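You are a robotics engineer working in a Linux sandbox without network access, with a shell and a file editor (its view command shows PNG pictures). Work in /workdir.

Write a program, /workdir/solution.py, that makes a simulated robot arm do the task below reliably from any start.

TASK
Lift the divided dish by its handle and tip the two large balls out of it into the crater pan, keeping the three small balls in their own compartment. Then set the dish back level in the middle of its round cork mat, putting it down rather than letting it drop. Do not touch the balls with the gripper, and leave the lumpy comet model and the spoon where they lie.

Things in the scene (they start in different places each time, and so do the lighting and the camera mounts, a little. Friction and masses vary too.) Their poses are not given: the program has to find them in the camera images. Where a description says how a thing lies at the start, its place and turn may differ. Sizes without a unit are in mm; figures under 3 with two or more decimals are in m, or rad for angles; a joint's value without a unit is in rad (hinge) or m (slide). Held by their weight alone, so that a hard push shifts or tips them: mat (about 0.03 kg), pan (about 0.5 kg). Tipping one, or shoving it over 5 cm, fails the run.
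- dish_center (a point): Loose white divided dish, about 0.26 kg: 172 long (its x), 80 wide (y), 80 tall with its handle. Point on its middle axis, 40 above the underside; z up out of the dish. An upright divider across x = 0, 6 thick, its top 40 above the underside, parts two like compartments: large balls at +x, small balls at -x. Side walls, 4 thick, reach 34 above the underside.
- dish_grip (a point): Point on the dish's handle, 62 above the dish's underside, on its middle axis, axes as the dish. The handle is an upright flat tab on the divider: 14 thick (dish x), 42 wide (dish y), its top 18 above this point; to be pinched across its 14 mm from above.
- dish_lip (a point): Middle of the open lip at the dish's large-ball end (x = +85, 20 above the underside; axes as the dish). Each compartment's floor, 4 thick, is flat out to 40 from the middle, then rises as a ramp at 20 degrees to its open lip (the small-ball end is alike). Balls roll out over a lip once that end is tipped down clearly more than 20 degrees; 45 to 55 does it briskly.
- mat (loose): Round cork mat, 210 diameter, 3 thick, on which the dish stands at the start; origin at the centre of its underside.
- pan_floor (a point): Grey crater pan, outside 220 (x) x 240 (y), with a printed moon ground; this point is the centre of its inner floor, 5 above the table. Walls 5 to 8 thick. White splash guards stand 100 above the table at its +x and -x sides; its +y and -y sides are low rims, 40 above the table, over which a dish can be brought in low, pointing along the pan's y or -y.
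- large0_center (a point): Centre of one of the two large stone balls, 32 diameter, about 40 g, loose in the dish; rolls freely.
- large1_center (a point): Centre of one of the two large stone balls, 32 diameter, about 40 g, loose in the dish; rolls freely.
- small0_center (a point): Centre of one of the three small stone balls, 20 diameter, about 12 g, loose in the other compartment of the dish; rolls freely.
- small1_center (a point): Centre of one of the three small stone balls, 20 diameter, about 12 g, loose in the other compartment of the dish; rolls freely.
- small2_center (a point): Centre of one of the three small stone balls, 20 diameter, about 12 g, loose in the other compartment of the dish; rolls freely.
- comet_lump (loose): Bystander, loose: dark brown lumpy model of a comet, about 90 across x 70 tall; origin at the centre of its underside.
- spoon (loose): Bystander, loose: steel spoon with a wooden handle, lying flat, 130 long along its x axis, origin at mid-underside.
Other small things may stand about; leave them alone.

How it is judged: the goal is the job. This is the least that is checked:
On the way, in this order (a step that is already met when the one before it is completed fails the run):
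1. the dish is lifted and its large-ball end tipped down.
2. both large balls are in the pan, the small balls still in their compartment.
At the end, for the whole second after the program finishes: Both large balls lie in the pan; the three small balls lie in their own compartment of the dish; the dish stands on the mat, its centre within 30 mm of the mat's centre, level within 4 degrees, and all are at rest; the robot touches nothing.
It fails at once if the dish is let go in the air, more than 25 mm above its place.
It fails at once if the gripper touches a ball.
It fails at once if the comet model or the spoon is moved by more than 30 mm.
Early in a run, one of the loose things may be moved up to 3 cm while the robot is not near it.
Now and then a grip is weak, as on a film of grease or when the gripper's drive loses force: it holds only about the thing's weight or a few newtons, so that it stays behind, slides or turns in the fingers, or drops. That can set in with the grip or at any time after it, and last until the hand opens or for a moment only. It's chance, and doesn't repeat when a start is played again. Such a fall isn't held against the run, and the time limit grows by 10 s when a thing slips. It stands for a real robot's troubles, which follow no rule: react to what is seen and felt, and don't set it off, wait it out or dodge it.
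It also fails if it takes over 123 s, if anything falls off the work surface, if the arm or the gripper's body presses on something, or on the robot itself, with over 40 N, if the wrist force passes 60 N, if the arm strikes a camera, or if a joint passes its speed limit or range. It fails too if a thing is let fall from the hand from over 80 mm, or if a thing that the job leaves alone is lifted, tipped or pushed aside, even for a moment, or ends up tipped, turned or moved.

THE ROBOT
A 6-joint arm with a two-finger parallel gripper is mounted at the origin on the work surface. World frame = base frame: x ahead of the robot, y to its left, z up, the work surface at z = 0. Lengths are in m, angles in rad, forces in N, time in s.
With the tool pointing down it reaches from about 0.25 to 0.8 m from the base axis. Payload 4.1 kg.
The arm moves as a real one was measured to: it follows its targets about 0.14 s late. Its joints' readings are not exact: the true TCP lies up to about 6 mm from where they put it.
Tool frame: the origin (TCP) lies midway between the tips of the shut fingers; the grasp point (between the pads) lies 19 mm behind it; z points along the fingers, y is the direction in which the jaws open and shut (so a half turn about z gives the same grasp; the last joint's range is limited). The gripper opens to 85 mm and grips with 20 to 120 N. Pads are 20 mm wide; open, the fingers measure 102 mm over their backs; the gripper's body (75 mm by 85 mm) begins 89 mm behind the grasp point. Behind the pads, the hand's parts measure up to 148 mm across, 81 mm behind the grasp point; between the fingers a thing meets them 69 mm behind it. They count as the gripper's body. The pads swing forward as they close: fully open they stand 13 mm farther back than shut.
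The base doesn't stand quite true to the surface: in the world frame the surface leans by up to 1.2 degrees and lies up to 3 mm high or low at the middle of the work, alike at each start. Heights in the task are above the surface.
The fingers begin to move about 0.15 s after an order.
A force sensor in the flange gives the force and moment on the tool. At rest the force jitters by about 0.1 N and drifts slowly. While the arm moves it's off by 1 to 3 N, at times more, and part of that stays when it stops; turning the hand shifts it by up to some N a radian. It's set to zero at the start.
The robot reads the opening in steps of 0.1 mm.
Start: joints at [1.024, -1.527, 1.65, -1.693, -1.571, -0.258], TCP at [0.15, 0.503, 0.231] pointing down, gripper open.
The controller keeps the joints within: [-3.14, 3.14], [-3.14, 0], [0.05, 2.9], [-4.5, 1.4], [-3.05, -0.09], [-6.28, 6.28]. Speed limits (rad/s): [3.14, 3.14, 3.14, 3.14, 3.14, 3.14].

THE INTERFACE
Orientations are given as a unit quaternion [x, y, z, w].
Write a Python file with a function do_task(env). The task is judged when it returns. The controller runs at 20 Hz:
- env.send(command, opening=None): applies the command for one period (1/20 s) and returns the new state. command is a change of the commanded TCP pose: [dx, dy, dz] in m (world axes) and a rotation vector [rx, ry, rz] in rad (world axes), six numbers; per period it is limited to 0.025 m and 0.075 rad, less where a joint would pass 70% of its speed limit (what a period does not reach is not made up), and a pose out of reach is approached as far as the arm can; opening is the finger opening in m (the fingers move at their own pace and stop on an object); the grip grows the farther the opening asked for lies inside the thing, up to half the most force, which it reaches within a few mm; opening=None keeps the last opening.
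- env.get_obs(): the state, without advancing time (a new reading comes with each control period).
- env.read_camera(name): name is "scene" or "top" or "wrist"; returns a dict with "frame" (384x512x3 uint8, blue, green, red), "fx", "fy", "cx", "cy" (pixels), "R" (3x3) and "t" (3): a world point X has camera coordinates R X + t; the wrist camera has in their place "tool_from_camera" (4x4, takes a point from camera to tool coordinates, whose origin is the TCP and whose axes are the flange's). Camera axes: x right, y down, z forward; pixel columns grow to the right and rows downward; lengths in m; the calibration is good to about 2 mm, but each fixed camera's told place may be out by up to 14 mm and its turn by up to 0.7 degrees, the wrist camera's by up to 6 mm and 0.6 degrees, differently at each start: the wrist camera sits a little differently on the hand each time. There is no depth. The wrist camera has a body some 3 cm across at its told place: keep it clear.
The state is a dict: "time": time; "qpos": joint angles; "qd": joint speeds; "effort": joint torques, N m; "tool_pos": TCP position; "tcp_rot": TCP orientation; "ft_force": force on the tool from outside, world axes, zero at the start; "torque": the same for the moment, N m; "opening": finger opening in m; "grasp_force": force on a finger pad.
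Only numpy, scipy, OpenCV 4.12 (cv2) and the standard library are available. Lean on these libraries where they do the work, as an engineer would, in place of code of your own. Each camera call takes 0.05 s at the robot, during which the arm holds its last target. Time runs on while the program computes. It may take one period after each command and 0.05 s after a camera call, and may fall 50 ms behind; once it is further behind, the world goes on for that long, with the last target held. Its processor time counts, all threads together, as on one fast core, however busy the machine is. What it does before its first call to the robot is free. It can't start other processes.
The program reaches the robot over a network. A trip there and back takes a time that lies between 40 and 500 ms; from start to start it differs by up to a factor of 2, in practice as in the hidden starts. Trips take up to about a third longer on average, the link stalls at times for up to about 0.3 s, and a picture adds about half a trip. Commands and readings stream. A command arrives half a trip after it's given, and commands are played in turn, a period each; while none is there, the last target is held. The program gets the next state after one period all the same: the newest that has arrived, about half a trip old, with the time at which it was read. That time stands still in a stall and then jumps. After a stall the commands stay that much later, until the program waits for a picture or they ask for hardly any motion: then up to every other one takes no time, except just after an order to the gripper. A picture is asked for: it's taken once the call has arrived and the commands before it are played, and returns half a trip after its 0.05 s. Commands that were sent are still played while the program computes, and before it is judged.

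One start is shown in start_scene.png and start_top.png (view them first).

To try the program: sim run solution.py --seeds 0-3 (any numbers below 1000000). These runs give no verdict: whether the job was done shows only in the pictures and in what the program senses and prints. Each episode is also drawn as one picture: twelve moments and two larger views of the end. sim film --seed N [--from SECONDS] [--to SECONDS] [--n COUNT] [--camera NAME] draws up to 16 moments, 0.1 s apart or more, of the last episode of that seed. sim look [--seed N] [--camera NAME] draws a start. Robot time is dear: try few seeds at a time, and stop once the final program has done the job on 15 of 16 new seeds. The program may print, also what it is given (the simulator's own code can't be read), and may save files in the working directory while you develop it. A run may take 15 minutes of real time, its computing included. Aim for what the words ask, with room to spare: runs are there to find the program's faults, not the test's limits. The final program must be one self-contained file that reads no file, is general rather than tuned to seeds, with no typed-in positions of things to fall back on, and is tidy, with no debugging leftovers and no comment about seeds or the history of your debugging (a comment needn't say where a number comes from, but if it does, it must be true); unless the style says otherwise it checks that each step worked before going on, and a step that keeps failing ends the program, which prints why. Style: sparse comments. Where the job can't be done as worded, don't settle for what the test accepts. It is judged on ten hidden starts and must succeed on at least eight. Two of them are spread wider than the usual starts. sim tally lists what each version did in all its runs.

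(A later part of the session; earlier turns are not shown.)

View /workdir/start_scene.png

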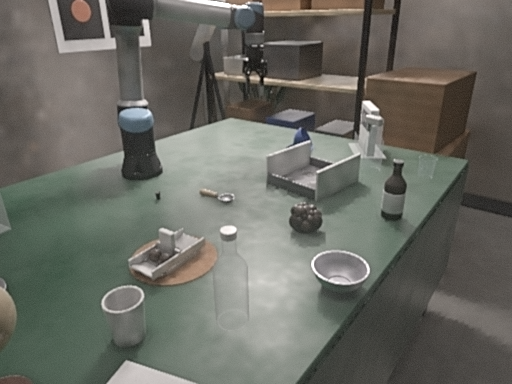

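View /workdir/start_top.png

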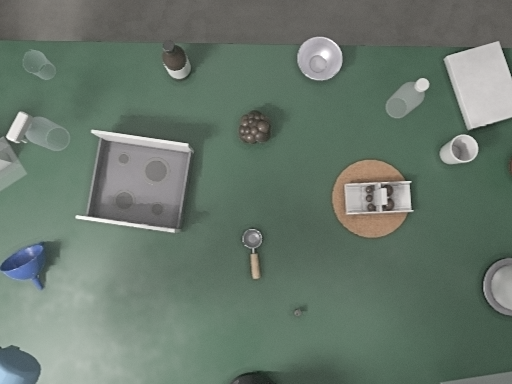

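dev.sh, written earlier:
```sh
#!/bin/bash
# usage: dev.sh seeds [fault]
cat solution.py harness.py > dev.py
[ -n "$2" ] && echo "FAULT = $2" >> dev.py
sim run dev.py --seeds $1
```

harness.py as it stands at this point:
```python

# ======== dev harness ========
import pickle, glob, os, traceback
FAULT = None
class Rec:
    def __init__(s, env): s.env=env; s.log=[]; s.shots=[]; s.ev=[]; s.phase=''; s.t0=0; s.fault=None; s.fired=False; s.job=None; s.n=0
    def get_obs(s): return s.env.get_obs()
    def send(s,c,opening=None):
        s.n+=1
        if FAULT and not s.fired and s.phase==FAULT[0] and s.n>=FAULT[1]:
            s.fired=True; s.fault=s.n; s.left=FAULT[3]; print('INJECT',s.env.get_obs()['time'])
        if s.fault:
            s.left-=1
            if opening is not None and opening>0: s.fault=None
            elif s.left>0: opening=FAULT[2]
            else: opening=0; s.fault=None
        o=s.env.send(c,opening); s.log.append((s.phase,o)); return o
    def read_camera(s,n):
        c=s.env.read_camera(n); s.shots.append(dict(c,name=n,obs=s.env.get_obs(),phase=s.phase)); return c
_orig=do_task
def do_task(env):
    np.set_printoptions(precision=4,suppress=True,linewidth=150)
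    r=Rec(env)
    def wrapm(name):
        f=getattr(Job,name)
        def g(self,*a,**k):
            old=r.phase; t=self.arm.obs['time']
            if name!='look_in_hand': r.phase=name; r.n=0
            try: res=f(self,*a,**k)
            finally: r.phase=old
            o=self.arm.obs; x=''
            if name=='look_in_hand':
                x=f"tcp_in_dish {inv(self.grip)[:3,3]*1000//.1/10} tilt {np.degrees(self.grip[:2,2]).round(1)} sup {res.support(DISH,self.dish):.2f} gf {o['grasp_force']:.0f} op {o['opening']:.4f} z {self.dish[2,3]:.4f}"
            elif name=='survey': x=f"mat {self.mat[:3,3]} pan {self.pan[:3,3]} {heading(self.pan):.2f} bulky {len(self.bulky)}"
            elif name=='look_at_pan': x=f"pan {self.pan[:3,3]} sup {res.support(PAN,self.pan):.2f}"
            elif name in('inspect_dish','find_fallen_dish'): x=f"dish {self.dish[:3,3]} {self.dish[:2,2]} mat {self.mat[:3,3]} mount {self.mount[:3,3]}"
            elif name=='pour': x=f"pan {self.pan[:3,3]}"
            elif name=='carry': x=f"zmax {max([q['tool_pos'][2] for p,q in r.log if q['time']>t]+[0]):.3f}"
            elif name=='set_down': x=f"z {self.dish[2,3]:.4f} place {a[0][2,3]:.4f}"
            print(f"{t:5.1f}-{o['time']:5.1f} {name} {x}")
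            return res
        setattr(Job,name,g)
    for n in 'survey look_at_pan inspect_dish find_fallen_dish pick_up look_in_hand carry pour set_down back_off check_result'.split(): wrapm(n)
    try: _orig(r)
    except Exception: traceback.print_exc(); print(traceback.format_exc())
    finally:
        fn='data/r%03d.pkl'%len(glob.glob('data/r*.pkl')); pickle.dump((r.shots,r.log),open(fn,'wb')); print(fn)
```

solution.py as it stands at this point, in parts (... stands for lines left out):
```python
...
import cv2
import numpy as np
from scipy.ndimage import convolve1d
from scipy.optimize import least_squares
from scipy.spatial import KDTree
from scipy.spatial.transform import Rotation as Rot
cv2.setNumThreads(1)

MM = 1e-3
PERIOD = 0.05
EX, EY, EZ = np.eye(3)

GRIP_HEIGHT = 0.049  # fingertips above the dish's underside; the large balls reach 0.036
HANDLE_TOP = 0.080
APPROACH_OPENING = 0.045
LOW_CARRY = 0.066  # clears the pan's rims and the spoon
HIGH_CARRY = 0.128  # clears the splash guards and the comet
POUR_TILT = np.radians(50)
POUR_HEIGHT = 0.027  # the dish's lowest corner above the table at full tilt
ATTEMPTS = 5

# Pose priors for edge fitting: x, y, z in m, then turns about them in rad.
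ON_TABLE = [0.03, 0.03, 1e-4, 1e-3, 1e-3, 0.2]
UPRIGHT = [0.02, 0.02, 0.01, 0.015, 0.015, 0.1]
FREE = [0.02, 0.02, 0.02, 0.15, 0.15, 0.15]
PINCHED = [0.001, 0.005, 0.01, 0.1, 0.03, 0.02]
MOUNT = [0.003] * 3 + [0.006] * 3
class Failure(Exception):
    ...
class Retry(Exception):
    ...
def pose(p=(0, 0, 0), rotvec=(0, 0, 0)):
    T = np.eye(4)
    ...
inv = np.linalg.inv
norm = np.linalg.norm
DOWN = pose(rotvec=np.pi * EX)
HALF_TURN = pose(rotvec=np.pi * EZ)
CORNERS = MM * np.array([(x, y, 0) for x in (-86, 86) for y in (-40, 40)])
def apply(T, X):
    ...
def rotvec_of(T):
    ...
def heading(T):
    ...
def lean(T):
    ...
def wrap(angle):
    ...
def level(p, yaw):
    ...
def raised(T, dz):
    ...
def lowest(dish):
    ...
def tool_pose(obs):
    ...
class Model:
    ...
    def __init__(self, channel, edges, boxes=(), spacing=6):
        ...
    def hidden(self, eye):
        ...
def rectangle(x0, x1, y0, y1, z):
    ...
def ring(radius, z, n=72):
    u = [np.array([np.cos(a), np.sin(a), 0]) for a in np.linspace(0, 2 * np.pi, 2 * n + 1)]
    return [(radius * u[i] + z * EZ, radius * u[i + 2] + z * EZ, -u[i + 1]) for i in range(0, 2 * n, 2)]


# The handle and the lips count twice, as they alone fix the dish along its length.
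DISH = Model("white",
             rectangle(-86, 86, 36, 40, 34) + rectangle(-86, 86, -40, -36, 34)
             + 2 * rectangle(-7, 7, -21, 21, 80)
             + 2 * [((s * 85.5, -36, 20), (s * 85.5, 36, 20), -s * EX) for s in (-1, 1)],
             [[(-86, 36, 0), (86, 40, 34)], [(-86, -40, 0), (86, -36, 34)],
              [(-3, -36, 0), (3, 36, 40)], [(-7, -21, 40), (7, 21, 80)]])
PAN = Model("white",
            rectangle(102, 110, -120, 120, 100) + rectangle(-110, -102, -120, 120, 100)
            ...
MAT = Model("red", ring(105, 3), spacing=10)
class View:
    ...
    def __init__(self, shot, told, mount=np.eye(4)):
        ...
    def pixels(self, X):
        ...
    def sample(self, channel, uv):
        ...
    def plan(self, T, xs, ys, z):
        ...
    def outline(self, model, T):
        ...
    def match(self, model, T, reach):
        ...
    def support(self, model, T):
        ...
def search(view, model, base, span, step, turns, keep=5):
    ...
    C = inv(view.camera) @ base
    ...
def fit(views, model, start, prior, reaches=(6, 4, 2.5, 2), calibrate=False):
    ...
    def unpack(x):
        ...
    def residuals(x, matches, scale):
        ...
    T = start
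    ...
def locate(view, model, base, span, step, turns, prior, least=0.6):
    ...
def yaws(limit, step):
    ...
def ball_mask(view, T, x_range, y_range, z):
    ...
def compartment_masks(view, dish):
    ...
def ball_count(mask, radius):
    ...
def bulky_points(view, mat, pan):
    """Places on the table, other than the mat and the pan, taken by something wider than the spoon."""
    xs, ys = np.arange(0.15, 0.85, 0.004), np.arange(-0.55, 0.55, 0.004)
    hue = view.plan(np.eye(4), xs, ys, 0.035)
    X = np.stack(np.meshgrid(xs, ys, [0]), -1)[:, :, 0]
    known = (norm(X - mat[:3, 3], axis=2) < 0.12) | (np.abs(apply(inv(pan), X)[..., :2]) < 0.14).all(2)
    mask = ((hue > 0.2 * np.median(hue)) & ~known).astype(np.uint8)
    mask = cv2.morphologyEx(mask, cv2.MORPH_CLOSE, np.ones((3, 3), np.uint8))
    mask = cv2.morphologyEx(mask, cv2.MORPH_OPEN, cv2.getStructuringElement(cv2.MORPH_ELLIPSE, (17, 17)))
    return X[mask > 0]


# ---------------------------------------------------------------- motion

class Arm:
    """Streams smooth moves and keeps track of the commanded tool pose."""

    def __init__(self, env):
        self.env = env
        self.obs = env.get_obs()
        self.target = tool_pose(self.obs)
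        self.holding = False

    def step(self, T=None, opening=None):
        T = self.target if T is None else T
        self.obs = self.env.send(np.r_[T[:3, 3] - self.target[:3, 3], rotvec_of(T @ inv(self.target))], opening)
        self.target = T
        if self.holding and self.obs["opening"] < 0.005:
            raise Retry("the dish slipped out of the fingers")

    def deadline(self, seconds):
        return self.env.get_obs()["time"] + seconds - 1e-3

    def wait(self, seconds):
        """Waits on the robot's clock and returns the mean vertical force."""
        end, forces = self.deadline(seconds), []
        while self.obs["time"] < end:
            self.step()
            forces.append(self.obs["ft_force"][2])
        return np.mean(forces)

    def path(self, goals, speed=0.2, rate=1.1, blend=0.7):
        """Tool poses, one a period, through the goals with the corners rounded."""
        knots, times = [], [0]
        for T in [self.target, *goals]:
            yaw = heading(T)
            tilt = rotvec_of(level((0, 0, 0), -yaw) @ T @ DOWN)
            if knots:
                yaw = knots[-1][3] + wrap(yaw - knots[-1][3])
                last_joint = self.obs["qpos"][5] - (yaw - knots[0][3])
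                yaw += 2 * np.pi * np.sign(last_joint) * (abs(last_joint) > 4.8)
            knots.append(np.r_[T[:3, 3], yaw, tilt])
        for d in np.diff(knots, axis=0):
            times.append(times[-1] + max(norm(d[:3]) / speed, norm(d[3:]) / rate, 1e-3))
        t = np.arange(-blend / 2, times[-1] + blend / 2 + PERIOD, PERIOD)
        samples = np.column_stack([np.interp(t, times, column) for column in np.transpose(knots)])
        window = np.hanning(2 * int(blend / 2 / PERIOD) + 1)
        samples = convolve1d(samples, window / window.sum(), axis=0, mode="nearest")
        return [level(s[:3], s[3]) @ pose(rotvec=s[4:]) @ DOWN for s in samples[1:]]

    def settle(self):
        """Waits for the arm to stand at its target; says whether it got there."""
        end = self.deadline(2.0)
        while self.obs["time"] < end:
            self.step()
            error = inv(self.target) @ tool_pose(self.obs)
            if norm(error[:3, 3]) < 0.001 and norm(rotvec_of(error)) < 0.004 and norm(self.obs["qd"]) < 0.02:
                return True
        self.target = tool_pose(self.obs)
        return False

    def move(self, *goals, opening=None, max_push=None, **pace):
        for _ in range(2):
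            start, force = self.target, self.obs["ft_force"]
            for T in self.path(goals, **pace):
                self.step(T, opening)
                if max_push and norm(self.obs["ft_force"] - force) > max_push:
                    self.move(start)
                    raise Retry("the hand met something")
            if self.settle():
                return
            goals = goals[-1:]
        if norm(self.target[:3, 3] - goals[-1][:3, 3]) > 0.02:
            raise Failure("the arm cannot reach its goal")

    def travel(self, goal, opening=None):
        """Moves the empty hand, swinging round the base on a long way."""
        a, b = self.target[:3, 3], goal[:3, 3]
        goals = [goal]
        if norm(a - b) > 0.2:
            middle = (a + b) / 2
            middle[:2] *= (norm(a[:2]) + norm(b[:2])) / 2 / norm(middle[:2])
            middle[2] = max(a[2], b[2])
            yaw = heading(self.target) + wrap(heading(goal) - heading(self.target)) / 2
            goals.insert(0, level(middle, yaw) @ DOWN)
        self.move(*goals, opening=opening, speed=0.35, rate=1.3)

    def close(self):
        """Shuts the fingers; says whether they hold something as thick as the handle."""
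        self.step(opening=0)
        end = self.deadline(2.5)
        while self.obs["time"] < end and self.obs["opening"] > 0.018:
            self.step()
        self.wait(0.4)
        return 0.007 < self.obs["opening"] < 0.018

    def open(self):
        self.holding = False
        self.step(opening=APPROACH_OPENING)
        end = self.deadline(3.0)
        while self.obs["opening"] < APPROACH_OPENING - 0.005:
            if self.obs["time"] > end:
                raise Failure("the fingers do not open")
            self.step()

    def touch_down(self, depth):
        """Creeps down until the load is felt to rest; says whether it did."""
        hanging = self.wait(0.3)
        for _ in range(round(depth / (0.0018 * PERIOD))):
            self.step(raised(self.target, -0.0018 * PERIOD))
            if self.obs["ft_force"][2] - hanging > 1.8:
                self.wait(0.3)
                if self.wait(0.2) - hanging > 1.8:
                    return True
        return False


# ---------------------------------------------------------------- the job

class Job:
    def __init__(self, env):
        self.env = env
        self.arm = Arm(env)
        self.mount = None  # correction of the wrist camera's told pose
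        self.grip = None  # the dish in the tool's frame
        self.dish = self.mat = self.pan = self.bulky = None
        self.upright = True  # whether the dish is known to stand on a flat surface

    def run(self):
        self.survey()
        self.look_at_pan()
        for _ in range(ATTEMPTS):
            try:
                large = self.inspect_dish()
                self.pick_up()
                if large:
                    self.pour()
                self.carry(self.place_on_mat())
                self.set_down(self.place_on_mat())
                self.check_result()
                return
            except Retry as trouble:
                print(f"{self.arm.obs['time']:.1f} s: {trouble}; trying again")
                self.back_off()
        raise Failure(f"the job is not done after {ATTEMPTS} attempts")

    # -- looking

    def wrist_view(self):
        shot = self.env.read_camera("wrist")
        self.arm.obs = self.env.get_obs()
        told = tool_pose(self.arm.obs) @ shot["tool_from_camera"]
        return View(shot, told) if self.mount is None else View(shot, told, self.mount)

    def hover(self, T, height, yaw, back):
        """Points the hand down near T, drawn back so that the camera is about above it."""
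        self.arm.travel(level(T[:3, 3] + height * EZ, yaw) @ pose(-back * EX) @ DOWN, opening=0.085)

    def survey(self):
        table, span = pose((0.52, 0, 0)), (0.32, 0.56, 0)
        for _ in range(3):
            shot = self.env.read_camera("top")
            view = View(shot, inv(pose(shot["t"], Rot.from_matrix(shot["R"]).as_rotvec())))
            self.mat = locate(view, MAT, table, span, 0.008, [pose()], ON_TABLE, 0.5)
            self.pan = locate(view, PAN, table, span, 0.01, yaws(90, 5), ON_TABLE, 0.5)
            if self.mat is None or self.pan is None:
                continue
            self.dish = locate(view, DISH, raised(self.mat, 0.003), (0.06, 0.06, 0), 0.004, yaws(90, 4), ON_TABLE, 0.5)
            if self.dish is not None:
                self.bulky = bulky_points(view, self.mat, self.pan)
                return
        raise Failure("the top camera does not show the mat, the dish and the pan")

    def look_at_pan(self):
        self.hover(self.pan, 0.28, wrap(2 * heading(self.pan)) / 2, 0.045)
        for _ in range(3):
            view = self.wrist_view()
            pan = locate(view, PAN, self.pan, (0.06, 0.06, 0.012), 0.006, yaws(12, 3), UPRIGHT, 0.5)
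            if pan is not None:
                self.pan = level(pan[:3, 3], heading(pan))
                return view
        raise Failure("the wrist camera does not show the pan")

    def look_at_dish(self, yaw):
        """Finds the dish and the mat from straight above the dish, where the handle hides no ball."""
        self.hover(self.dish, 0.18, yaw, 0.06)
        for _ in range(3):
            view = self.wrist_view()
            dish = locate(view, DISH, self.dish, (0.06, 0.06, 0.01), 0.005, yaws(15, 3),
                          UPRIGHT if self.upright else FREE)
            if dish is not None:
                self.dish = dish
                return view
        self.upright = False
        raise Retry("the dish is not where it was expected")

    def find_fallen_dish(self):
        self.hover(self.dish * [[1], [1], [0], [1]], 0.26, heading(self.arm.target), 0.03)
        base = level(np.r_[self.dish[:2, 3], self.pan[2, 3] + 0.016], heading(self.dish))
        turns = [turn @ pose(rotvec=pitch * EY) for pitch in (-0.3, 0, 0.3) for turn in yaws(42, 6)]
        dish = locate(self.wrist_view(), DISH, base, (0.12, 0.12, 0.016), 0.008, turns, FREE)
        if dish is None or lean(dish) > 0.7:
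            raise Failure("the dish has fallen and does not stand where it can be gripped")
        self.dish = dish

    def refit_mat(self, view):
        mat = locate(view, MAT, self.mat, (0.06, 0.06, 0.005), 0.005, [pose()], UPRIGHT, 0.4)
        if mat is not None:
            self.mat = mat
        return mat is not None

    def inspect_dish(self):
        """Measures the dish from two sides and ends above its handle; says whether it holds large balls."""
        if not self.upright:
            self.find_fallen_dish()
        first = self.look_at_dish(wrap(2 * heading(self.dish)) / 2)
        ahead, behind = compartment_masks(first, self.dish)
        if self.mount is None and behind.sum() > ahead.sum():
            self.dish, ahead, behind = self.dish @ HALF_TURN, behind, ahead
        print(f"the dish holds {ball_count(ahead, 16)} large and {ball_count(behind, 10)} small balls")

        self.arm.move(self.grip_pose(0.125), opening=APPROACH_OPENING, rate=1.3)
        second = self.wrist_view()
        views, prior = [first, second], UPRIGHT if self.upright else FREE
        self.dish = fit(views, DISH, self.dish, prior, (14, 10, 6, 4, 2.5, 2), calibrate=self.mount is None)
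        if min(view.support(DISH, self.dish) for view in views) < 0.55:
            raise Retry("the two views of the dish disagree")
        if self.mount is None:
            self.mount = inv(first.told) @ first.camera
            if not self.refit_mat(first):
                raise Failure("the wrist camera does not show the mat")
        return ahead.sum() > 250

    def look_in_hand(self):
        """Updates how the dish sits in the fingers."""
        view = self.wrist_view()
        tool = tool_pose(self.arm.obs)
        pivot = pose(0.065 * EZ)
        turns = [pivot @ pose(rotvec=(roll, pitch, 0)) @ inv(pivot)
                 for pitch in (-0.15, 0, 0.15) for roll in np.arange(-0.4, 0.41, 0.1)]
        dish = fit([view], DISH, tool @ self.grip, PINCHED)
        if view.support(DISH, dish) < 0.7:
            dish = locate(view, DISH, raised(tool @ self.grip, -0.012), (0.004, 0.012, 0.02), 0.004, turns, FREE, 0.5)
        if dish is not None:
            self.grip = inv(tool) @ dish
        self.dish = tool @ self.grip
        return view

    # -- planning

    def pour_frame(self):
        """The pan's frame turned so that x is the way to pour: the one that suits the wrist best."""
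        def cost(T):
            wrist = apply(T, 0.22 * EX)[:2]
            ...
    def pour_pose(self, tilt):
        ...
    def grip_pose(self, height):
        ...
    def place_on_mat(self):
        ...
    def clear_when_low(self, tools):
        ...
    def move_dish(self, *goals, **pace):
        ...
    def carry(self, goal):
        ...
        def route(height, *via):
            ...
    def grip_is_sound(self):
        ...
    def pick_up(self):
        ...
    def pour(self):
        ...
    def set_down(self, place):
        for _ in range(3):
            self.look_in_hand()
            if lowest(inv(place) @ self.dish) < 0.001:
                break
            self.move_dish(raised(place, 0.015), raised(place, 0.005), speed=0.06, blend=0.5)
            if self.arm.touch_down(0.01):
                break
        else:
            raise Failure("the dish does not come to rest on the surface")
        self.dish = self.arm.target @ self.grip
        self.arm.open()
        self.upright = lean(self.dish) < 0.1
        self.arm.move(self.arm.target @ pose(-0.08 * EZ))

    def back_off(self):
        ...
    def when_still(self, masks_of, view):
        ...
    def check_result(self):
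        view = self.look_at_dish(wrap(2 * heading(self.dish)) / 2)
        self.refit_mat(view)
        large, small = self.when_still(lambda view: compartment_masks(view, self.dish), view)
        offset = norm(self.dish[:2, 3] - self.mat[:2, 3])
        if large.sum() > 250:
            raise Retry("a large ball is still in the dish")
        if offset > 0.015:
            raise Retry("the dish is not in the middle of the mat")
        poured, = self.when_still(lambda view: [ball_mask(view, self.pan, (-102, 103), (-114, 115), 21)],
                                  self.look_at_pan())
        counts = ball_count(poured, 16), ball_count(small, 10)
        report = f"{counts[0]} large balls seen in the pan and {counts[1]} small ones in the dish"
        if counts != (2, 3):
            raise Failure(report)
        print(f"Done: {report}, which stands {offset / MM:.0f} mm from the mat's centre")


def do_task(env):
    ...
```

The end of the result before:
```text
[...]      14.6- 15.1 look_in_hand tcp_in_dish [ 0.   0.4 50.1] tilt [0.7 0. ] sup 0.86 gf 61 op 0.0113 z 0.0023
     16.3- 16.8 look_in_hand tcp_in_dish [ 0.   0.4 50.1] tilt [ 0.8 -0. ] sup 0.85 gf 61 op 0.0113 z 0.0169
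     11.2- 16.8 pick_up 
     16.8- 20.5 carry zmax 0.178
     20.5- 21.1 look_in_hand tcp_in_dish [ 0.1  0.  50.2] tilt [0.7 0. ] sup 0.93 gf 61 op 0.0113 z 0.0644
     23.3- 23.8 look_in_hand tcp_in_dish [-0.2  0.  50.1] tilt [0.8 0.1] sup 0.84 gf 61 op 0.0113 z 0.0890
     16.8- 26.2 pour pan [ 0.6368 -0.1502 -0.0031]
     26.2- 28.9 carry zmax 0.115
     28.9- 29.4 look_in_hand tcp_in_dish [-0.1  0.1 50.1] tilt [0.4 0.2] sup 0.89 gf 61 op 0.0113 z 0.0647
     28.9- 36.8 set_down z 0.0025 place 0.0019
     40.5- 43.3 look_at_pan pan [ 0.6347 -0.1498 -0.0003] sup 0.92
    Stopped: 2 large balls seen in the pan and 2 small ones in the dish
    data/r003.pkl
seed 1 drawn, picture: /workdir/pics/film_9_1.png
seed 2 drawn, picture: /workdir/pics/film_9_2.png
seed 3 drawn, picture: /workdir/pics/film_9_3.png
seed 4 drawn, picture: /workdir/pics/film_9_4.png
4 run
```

```bash
cd /workdir; python - <<'E'
import pickle,cv2,numpy as np
rows=[]
for r,idx in ((4,[0,2,7,10]),(3,[0,2,7,10]),(5,[2,4,7,10]),(2,[0,1,6,11])):
    s,l=pickle.load(open(f'data/r00{r}.pkl','rb'))
    rows.append(np.hstack([s[i]['frame'] for i in idx]))
cv2.imwrite('m.png',np.vstack(rows))
E
```

View /workdir/m.png

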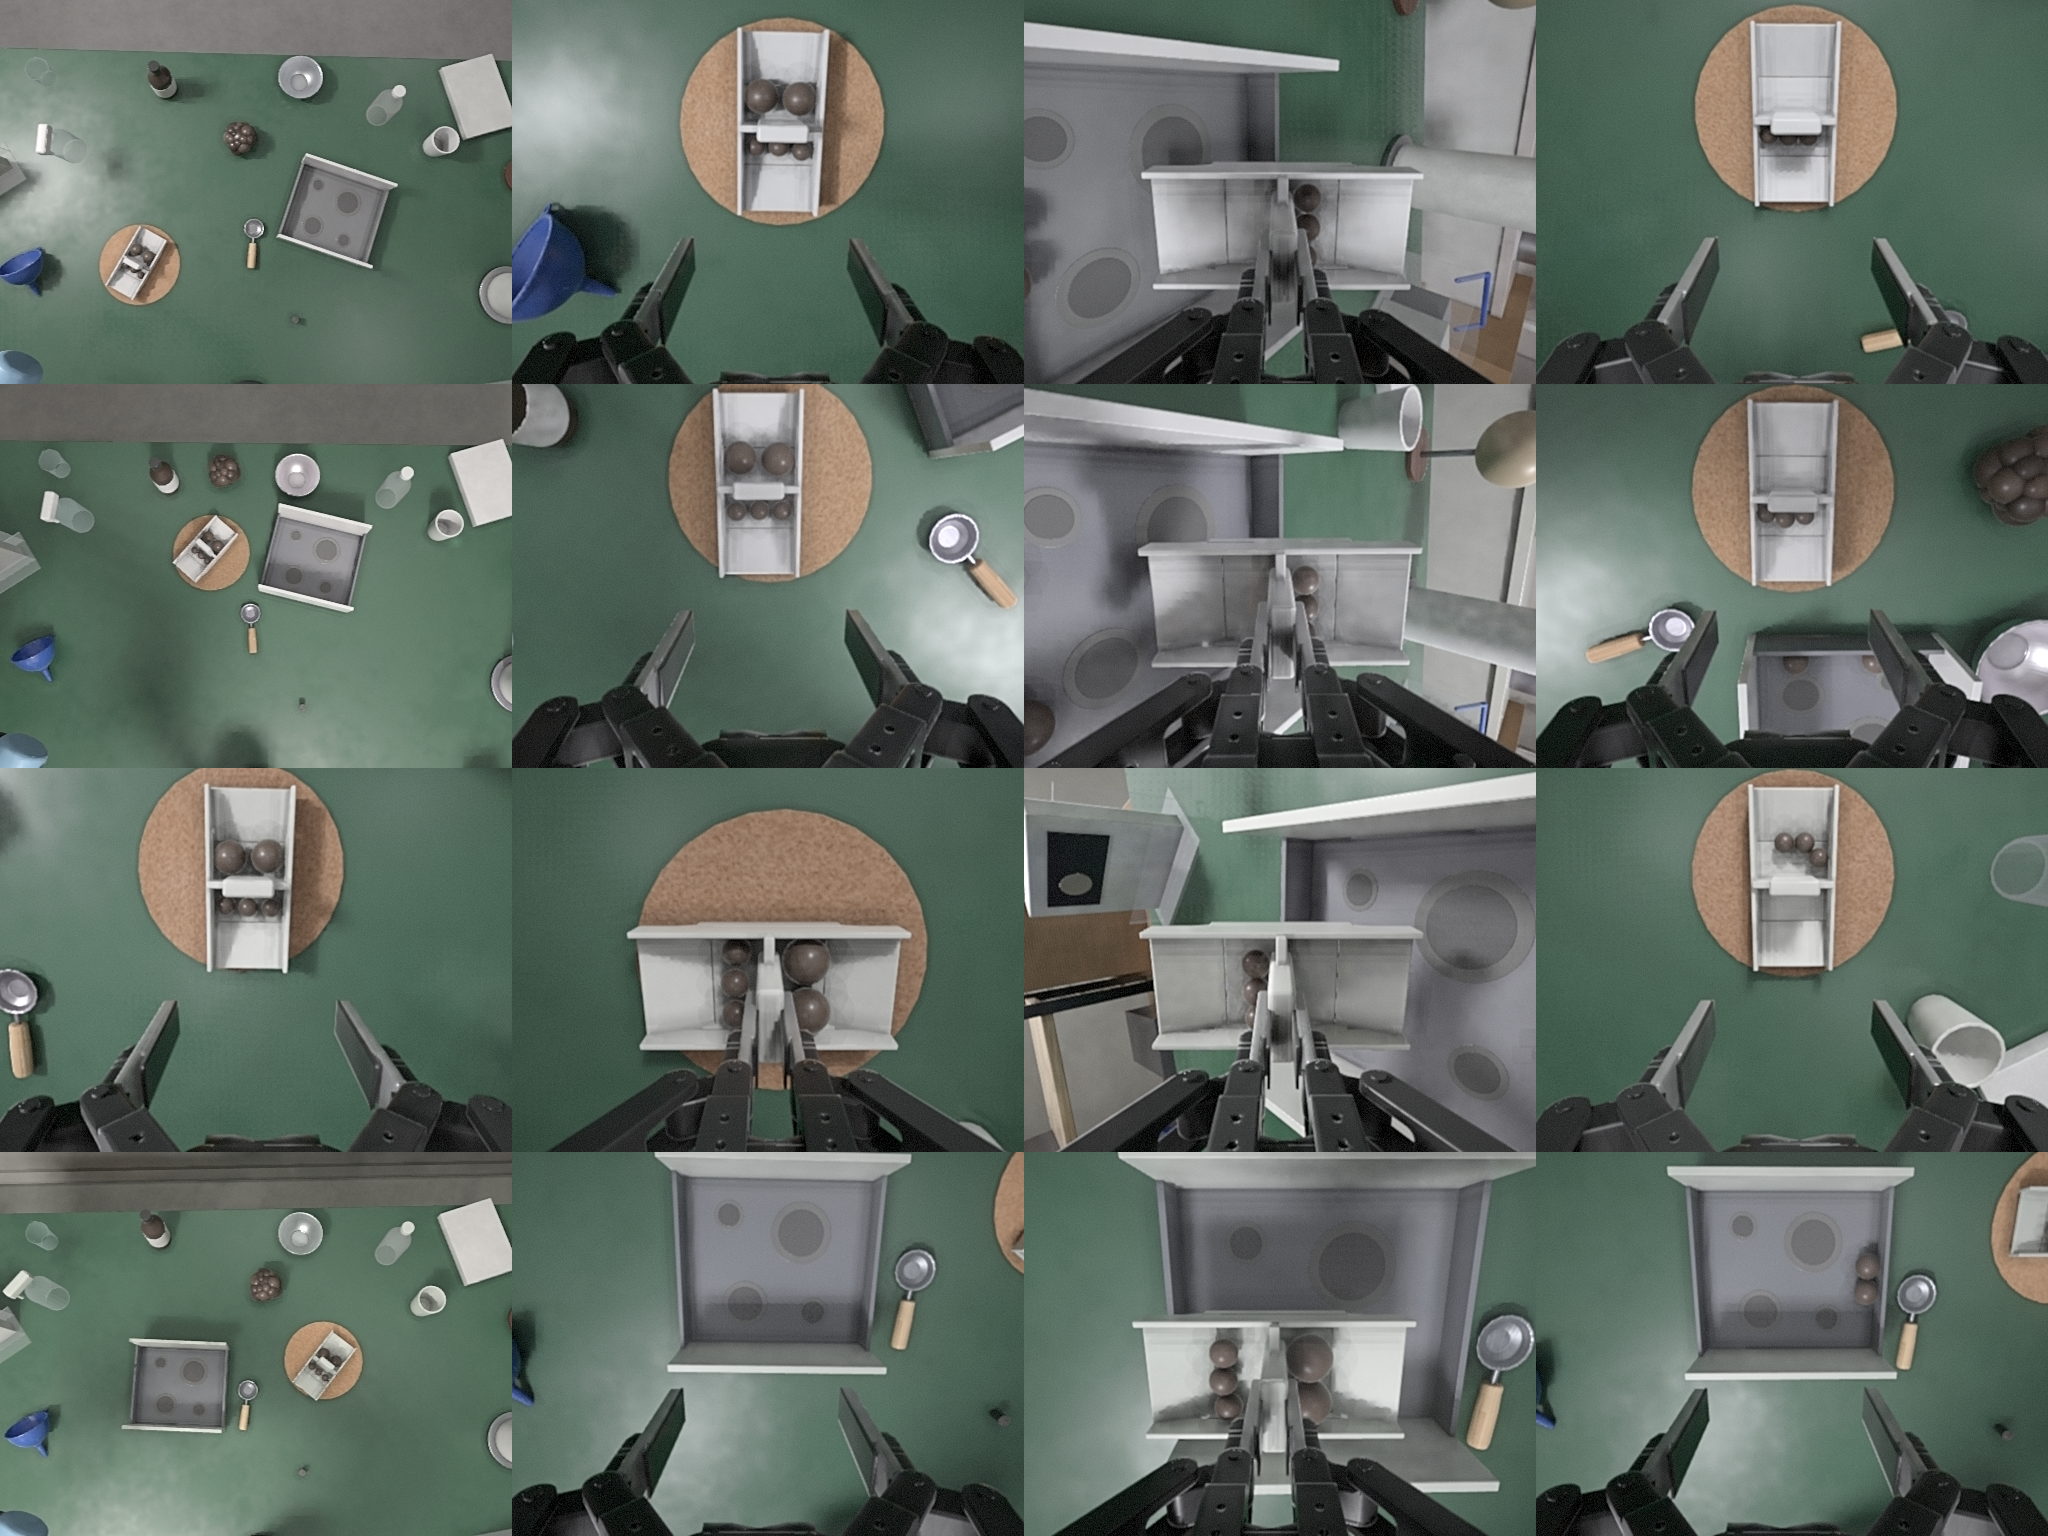

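```bash
cd /workdir; cat > t4.py <<'E'
from solution import *
import pickle
np.set_printoptions(precision=1,suppress=True,linewidth=150)
ims=[]
for r in (1,2,3,4,5):
    s,l=pickle.load(open(f'data/r00{r}.pkl','rb'))
    G=None
    for c in s:
        if c['phase'] not in('pick_up','pour','set_down'): continue
        v=View(c,c['tool_from_camera'])
        if G is None:
            G=locate(v,DISH,inv(level(.05*EZ,np.pi/2)@DOWN),(.008,.008,.004),.004,[pose()],FREE,0)
        G1=fit([v],DISH,G,PINCHED); G2=fit([v],DISH,G,PINCHED,(2,2))
        print(r,c['phase'],'%.2f %.2f %.2f'%tuple(v.support(DISH,g) for g in (G,G1,G2)),inv(G1)[:3,3]*1000,inv(G2)[:3,3]*1000)
        if r==5:
            im=cv2.resize(c['frame'],None,fx=3,fy=3,interpolation=cv2.INTER_CUBIC)
            X,uv,n,w=v.match(DISH,G,1.5)
            for u,q in zip(v.outline(DISH,G)[1],w): cv2.circle(im,tuple(np.round(u*3+1).astype(int).tolist()),2,(0,int(255*q),int(255-255*q)),-1)
            ims.append(im[400:900,300:1250])
cv2.imwrite('m.png',np.vstack([np.hstack(ims[1:3]),np.hstack(ims[3:5])]))
E
python t4.py
```

View /workdir/m.png

```text
1 pick_up 0.87 0.87 0.86 [-1.7  2.4 50.2] [-1.7  2.4 50.2]
1 pick_up 0.88 0.88 0.86 [-1.7  2.2 50. ] [-1.7  2.3 50.1]
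1 pour 0.86 0.88 0.87 [-1.9  2.4 50. ] [-1.7  2.4 50.1]
1 pour 0.81 0.84 0.85 [-2.3  2.3 50.1] [-2.2  2.3 50.2]
1 set_down 0.86 0.89 0.89 [-1.6  2.3 50.1] [-1.6  2.3 50. ]
2 pick_up 0.89 0.89 0.89 [ 4.1  0.9 49.4] [ 4.1  0.9 49.4]
2 pick_up 0.90 0.90 0.90 [ 4.1  0.9 49.5] [ 4.   0.9 49.5]
2 pour 0.87 0.87 0.87 [ 4.3  1.1 49.4] [ 4.3  1.1 49.3]
2 pour 0.77 0.77 0.77 [ 3.9  1.4 50. ] [ 4.   1.3 50. ]
2 set_down 0.86 0.86 0.86 [ 4.   1.2 49.7] [ 4.   1.2 49.6]
3 pick_up 0.86 0.86 0.86 [-0.4 -2.  50.2] [-0.3 -2.  50.2]
3 pick_up 0.85 0.85 0.85 [-0.4 -2.  50.1] [-0.4 -2.  50.2]
3 pour 0.91 0.93 0.92 [-0.5 -1.6 50.2] [-0.4 -1.6 50.2]
3 pour 0.82 0.84 0.84 [-0.1 -1.7 50.2] [-0.2 -1.7 50.2]
3 set_down 0.88 0.89 0.89 [-0.3 -1.8 50.1] [-0.3 -1.8 50.1]
4 pick_up 0.90 0.91 0.90 [-1.6  3.5 49.9] [-1.6  3.4 49.9]
4 pick_up 0.90 0.90 0.90 [-1.6  3.5 50. ] [-1.6  3.5 50. ]
4 pour 0.88 0.88 0.88 [-1.5  3.3 49.7] [-1.5  3.3 49.7]
4 pour 0.85 0.85 0.85 [-1.   3.3 49.9] [-1.1  3.3 49.9]
4 set_down 0.85 0.86 0.86 [-1.3  3.2 50. ] [-1.2  3.2 50. ]
5 pick_up 0.74 0.74 0.74 [-0.7 -2.1 50.3] [-0.7 -2.1 50.3]
5 pick_up 0.73 0.72 0.73 [-0.6 -2.  50.4] [-0.6 -2.  50.4]
5 pour 0.83 0.86 0.86 [-0.2 -1.5 50.3] [-0.2 -1.5 50.3]
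5 pour 0.60 0.61 0.61 [-0.2 -1.8 50.7] [-0.3 -1.8 50.6]
5 set_down 0.88 0.89 0.89 [-0.3 -1.6 50.6] [-0.3 -1.7 50.5]
```

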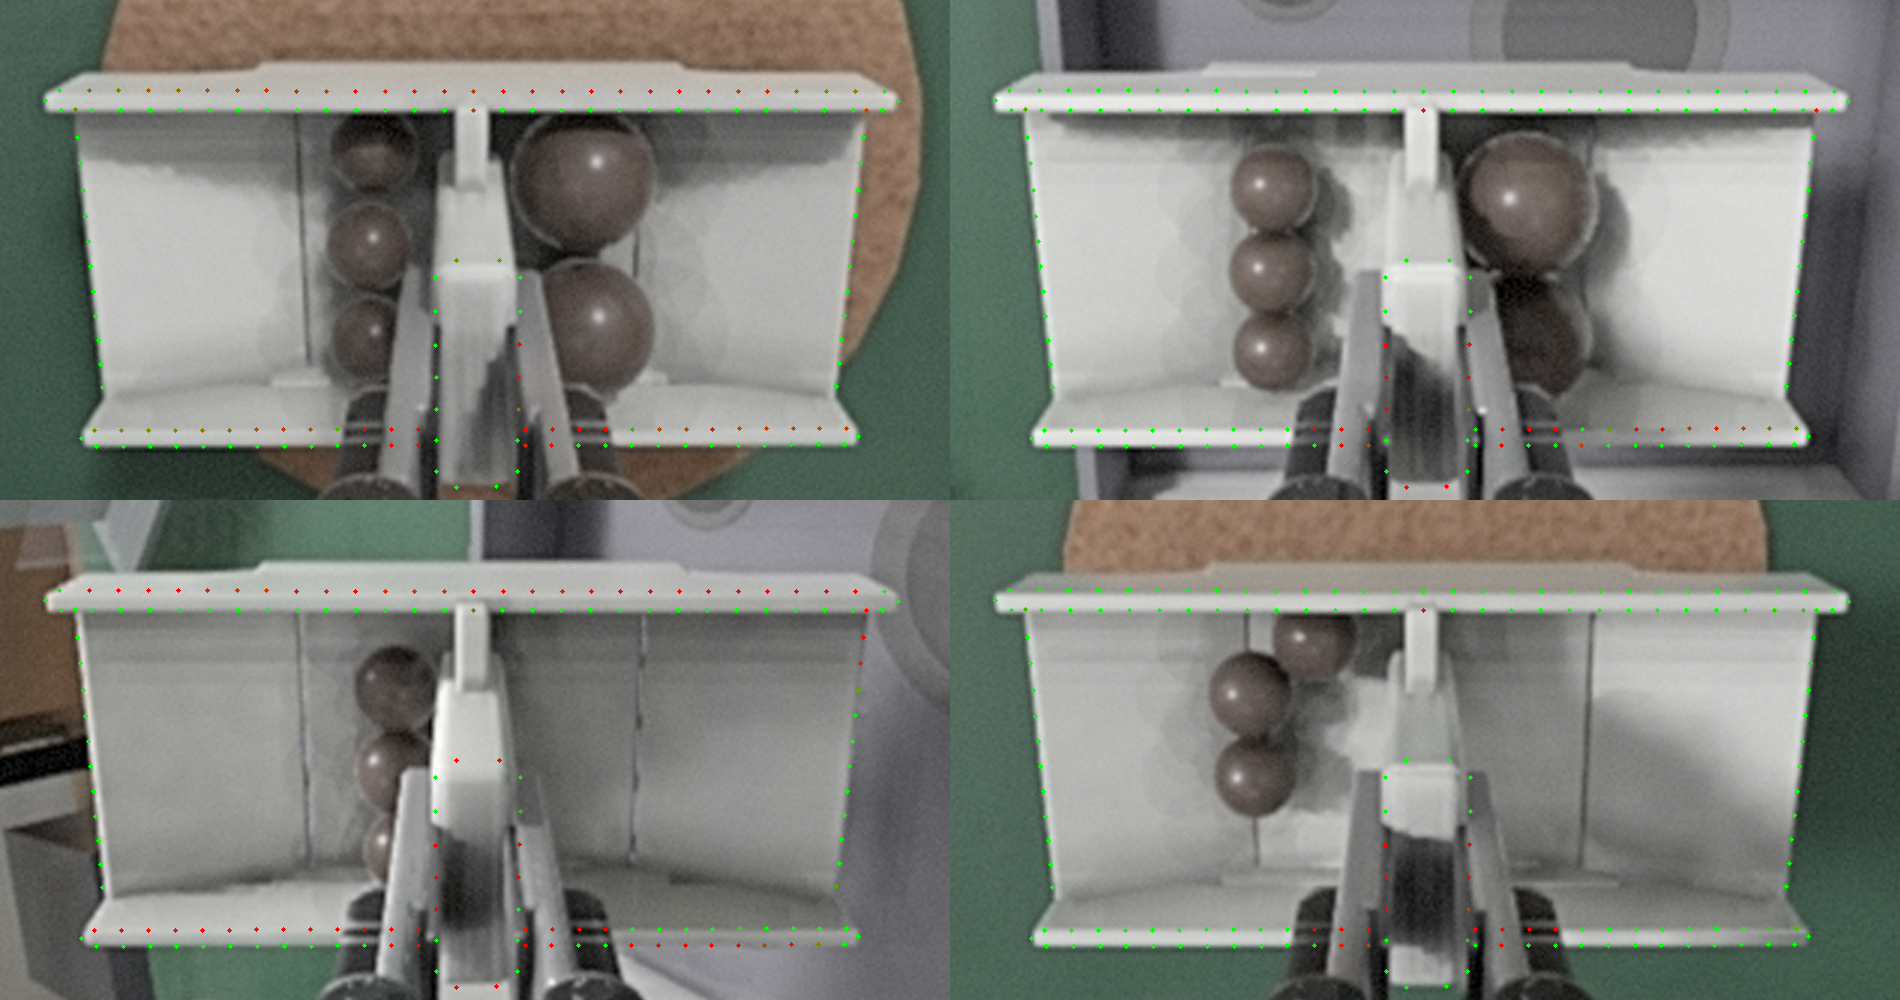

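```bash
cd /workdir; cat > t5.py <<'E'
from solution import *
import pickle
for r in (1,2,3,4,5):
    s,l=pickle.load(open(f'data/r00{r}.pkl','rb'))
    c=[c for c in s if c['phase']=='pick_up'][1]
    v=View(c,c['tool_from_camera'])
    G=locate(v,DISH,inv(level(.05*EZ,np.pi/2)@DOWN),(.008,.008,.004),.004,[pose()],FREE,0)
    out=[]
    for x0,x1 in((-42,42),(50,84)):
        e=[]
        for z in range(-4,18,2):
            m=Model('white',[((x0,40,z),(x1,40,z),EZ)],spacing=4)
            X,uv,n,w=v.match(m,G,2); u0=v.outline(m,G)[1]
            e.append('%d:%.1f'%(z,np.median(((uv-u0)*n).sum(1))) if w.mean()>.6 else '')
        out.append(' '.join(e))
    print(out)
E
python t5.py
```

```text
['-4:1.0 -2:0.5 0:0.0 2:-0.3 4:-0.5 6:-0.8 8:-1.5    ', '     6:1.5 8:1.0 10:0.5 12:0.0 14:-0.1 16:-0.5']
['-4:0.8 -2:0.5 0:0.3 2:-0.3 4:-0.7 6:-1.3 8:-1.5    ', '     6:1.8 8:1.3 10:0.7 12:0.3 14:0.1 16:-0.5']
['-4:0.5 -2:0.0 0:-0.5 2:-0.7 4:-0.7 6:-1.0 8:-1.5    ', '    4:1.8 6:1.3 8:0.7 10:0.4 12:0.1 14:0.1 16:-0.4']
['-4:0.7 -2:0.3 0:0.0 2:-0.5 4:-0.5 6:-1.0 8:-1.5    ', '    4:1.5 6:1.1 8:0.9 10:0.5 12:0.0 14:-0.5 16:-1.0']
['-4:0.7 -2:0.2 0:0.0 2:-0.5 4:-1.0 6:-1.0 8:-1.3 10:-1.7   ', '    4:1.8 6:1.2 8:0.7 10:0.5 12:0.0 14:0.0 16:-0.5']
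```

```bash
cd /workdir; python - <<'E'
s=open('solution.py').read()
def rep(a,b):
    global s
    assert s.count(a)==1,a
    s=s.replace(a,b)
rep('''             + 2 * [((s * 85.5, -36, 20), (s * 85.5, 36, 20), -s * EX) for s in (-1, 1)],
''','''             + 2 * [((s * 85.5, -36, 20), (s * 85.5, 36, 20), -s * EX) for s in (-1, 1)]
             + [((x0, y, z), (x1, y, z), EZ)
                for y in (-40, 40) for x0, x1, z in ((-86, -48, 12), (-44, 44, 0), (48, 86, 12))],
''')
a=s.index('    def look_at_dish'); b=s.index('    def find_fallen_dish')
s=s[:a]+'''    def look_at_dish(self):
        for _ in range(3):
            view = self.wrist_view()
            dish = locate(view, DISH, self.dish, (0.06, 0.06, 0.01), 0.005, yaws(15, 3),
                          UPRIGHT if self.upright else FREE)
            if dish is not None:
                self.dish = dish
                return view
        self.upright = False
        raise Retry("the dish is not where it was expected")

'''+s[b:]
a=s.index('    def inspect_dish'); b=s.index('    def look_in_hand')
s=s[:a]+'''    def face_large_end(self, view):
        """Turns the dish's frame, if need be, so that x points to the fuller compartment; says if it did."""
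        ahead, behind = compartment_masks(view, self.dish)
        turn = behind.sum() > ahead.sum()
        if turn:
            self.dish = self.dish @ HALF_TURN
        return turn

    def inspect_dish(self):
        """Measures the dish from two sides and ends above its handle; says whether it holds large balls.

        The first time, the two views also calibrate the wrist camera's mount.
        """
        new = self.mount is None
        if not self.upright:
            self.find_fallen_dish()
        self.hover(self.dish, 0.18, wrap(2 * heading(self.dish)) / 2, 0.06)
        first = self.look_at_dish()
        if new:
            self.face_large_end(first)
        self.arm.move(self.grip_pose(VIEW_HEIGHT), opening=APPROACH_OPENING, rate=1.3)
        second = self.wrist_view()
        self.dish = fit([first, second], DISH, self.dish, UPRIGHT if self.upright else FREE,
                        (14, 10, 6, 4, 2.5, 2), calibrate=new)
        if min(view.support(DISH, self.dish) for view in (first, second)) < 0.5:
            raise Retry("the two views of the dish disagree")
        if new:
            if not self.refit_mat(first):
                raise Failure("the wrist camera does not show the mat")
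            self.mount = inv(first.told) @ first.camera
            if self.face_large_end(second):
                self.arm.move(self.grip_pose(VIEW_HEIGHT), rate=1.3)
        large, small = compartment_masks(second, self.dish)
        print(f"the dish holds {ball_count(large, 16)} large and {ball_count(small, 10)} small balls")
        return ball_count(large, 16) > 0

'''+s[b:]
a=s.index('        dish = fit([view], DISH, tool @ self.grip, PINCHED)'); b=s.index('    # -- planning')
s=s[:a]+'''        dish = fit([view], DISH, tool @ self.grip, PINCHED)
        if view.support(DISH, dish) < 0.75:
            slid = locate(view, DISH, dish @ pose(-0.012 * EZ), (0.004, 0.012, 0.02), 0.004, turns, FREE,
                          view.support(DISH, dish) + 0.05)
            dish = dish if slid is None else slid
        if view.support(DISH, dish) > 0.5:
            self.grip = inv(tool) @ dish
        self.dish = tool @ self.grip
        return view

'''+s[b:]
rep("HANDLE_TOP = 0.080\n","VIEW_HEIGHT = 0.125\nHANDLE_TOP = 0.080\n")
rep("self.arm.move(self.arm.target @ pose(-0.08 * EZ))","self.arm.move(self.arm.target @ pose((GRIP_HEIGHT - VIEW_HEIGHT) * EZ))")
rep("view = self.look_at_dish(wrap(2 * heading(self.dish)) / 2)\n        self.refit_mat","view = self.look_at_dish()\n        self.refit_mat")
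rep("if large.sum() > 250:","if ball_count(large, 16):")
rep("POUR_HEIGHT = 0.027  # the dish's lowest corner above the table at full tilt","POUR_HEIGHT = 0.022  # front of the dish's underside above the table at full tilt")
open('solution.py','w').write(s)
E
python t4.py | awk '{print $1,$2,$3,$4}' | paste - - - - -
cat > t6.py <<'E'
from solution import *
import pickle,glob
for f in sorted(glob.glob('data/r*.pkl')):
    c=pickle.load(open(f,'rb'))[0][0]
    v=View(c,inv(pose(c["t"], Rot.from_matrix(c["R"]).as_rotvec())))
    M=locate(v, MAT, pose((0.52, 0, 0)), (0.32, 0.56, 0), 0.008, [pose()], ON_TABLE, 0.5)
    D=locate(v, DISH, raised(M, 0.003), (0.06, 0.06, 0), 0.004, yaws(90, 4), ON_TABLE, 0.)
    print(f,v.support(MAT,M),v.support(DISH,D))
E
python t6.py
./dev.sh 3 "('carry',50,0.03,8)"; ./dev.sh 2 "('carry',38,0.03,8)"
```

```text
1 pick_up 0.81 0.82	1 pick_up 0.85 0.85	1 pour 0.86 0.87	1 pour 0.82 0.86	1 set_down 0.84 0.86
2 pick_up 0.83 0.82	2 pick_up 0.87 0.87	2 pour 0.85 0.86	2 pour 0.77 0.76	2 set_down 0.81 0.81
3 pick_up 0.88 0.88	3 pick_up 0.87 0.87	3 pour 0.90 0.91	3 pour 0.81 0.83	3 set_down 0.85 0.86
4 pick_up 0.90 0.90	4 pick_up 0.90 0.90	4 pour 0.86 0.86	4 pour 0.86 0.86	4 set_down 0.83 0.83
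5 pick_up 0.77 0.77	5 pick_up 0.76 0.76	5 pour 0.85 0.88	5 pour 0.65 0.65	5 set_down 0.89 0.91
data/r000.pkl 0.9779677 0.94525564
data/r001.pkl 0.9779677 0.94525564
data/r002.pkl 0.96929574 0.90035456
data/r003.pkl 0.98805416 0.96469796
data/r004.pkl 1.0 0.9449255
data/r005.pkl 0.9770817 0.9711857
seed 3: ran (74.2 s, 2.48 s of it while the program computed)
  peaks (forces smoothed over 0.04 s; joint_speed as a share of its limit): {'wrist_N': 5.96, 'joint_speed': 0.49}
  printed:
      0.0-  0.0 survey mat [ 0.5634 -0.3159  0.    ] pan [0.3834 0.3132 0.    ] -0.25 bulky 1440
      0.0-  4.5 look_at_pan pan [0.4048 0.3139 0.0124] sup 0.98
    the dish holds 2 large and 3 small balls
      4.5- 11.9 inspect_dish dish [ 0.5539 -0.3143  0.0068] [0.0145 0.0039] mat [ 0.5639 -0.3078  0.0032] mount [-0.0002  0.0018  0.0004]
     15.7- 16.5 look_in_hand tcp_in_dish [-0.4  0.2 50.1] tilt [-0.1  0.3] sup 0.76 gf 61 op 0.0107 z 0.0060
     17.8- 18.6 look_in_hand tcp_in_dish [-0.3  0.  50.1] tilt [0.1 0.4] sup 0.75 gf 60 op 0.0107 z 0.0206
     11.9- 18.6 pick_up 
    INJECT 21.1833
    22.4 s: the dish slipped out of the fingers; trying again
     22.4- 26.0 back_off 
     26.0- 28.5 find_fallen_dish dish [0.3778 0.0732 0.0139] [0.0259 0.0398] mat [ 0.5639 -0.3078  0.0032] mount [-0.0002  0.0018  0.0004]
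    the dish holds 2 large and 3 small balls
     26.0- 35.6 inspect_dish dish [0.3795 0.072  0.0143] [0.0259 0.04  ] mat [ 0.5639 -0.3078  0.0032] mount [-0.0002  0.0018  0.0004]
     39.3- 40.1 look_in_hand tcp_in_dish [ 0.   0.4 52.1] tilt [0.4 0. ] sup 0.88 gf 62 op 0.0105 z 0.0114
     41.5- 42.2 look_in_hand tcp_in_dish [ 0.1  0.3 51.9] tilt [0.2 0.1] sup 0.89 gf 61 op 0.0105 z 0.0263
     35.6- 42.2 pick_up 
     42.2- 45.3 carry zmax 0.130
     45.3- 46.0 look_in_hand tcp_in_dish [ 0.1  0.4 52.2] tilt [0.3 0.1] sup 0.85 gf 61 op 0.0105 z 0.0777
     48.4- 49.2 look_in_hand tcp_in_dish [ 0.   0.5 52.3] tilt [ 0.1 -0.1] sup 0.68 gf 61 op 0.0105 z 0.0996
     42.2- 51.9 pour pan [0.406  0.3145 0.0123]
     51.9- 56.7 carry zmax 0.131
     56.7- 57.5 look_in_hand tcp_in_dish [ 0.   0.3 52.3] tilt [ 0.6 -0. ] sup 0.89 gf 61 op 0.0103 z 0.0780
     56.7- 65.9 set_down z 0.0062 place 0.0062
     67.5- 71.8 look_at_pan pan [0.4039 0.315  0.0148] sup 0.99
    Done: 2 large balls seen in the pan and 3 small ones in the dish, which stands 1 mm from the mat's centre
     65.9- 72.6 check_result 
    data/r006.pkl
seed 3 drawn, picture: /workdir/pics/film_10_3.png
1 run
seed 2: ran (74.8 s, 2.73 s of it while the program computed)
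  peaks (forces smoothed over 0.04 s; joint_speed as a share of its limit): {'wrist_N': 8.74, 'joint_speed': 0.42}
  printed:
      0.0-  0.0 survey mat [0.3782 0.3003 0.    ] pan [ 0.5241 -0.2125  0.    ] -0.31 bulky 1058
      0.0-  6.0 look_at_pan pan [ 0.5245 -0.2086  0.0042] sup 1.00
    the dish holds 2 large and 3 small balls
      6.0- 13.4 inspect_dish dish [0.3737 0.2962 0.0109] [ 0.0104 -0.0089] mat [0.3686 0.2952 0.008 ] mount [-0.0008 -0.0029 -0.0008]
     17.3- 18.1 look_in_hand tcp_in_dish [-0.1  0.1 49.8] tilt [0.5 0. ] sup 0.90 gf 60 op 0.0111 z 0.0104
     19.4- 20.1 look_in_hand tcp_in_dish [-0.1  0.1 49.6] tilt [0.2 0.1] sup 0.89 gf 59 op 0.0111 z 0.0253
     13.4- 20.1 pick_up 
    INJECT 21.9083
    23.2 s: the dish slipped out of the fingers; trying again
     23.2- 26.4 back_off 
     26.4- 29.1 find_fallen_dish dish [0.4318 0.0639 0.0072] [0.0067 0.0085] mat [0.3686 0.2952 0.008 ] mount [-0.0008 -0.0029 -0.0008]
    the dish holds 1 large and 2 small balls
     26.4- 35.9 inspect_dish dish [0.4294 0.0642 0.0056] [0.0074 0.0009] mat [0.3686 0.2952 0.008 ] mount [-0.0008 -0.0029 -0.0008]
     39.7- 40.5 look_in_hand tcp_in_dish [-0.3  0.1 50.4] tilt [0.7 0.1] sup 0.88 gf 61 op 0.0110 z 0.0044
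     41.9- 42.6 look_in_hand tcp_in_dish [-0.4  0.1 50.5] tilt [0.6 0.1] sup 0.87 gf 60 op 0.0110 z 0.0191
     35.9- 42.6 pick_up 
     42.6- 46.5 carry zmax 0.187
     46.5- 47.3 look_in_hand tcp_in_dish [-0.3  0.3 50.4] tilt [0.7 0.3] sup 0.86 gf 60 op 0.0110 z 0.0738
     49.6- 50.4 look_in_hand tcp_in_dish [-0.6  0.3 50.8] tilt [0.9 0.3] sup 0.87 gf 60 op 0.0110 z 0.0911
     42.6- 52.9 pour pan [ 0.53   -0.2078  0.0041]
     52.9- 57.7 carry zmax 0.187
     57.7- 58.5 look_in_hand tcp_in_dish [-0.5  0.3 50.7] tilt [1.  0.3] sup 0.84 gf 60 op 0.0110 z 0.0739
     57.7- 66.9 set_down z 0.0109 place 0.0110
     68.6- 72.3 look_at_pan pan [ 0.5296 -0.2069  0.0031] sup 1.00
    Stopped: 1 large balls seen in the pan and 2 small ones in the dish
    data/r007.pkl
seed 2 drawn, picture: /workdir/pics/film_11_2.png
1 run
```

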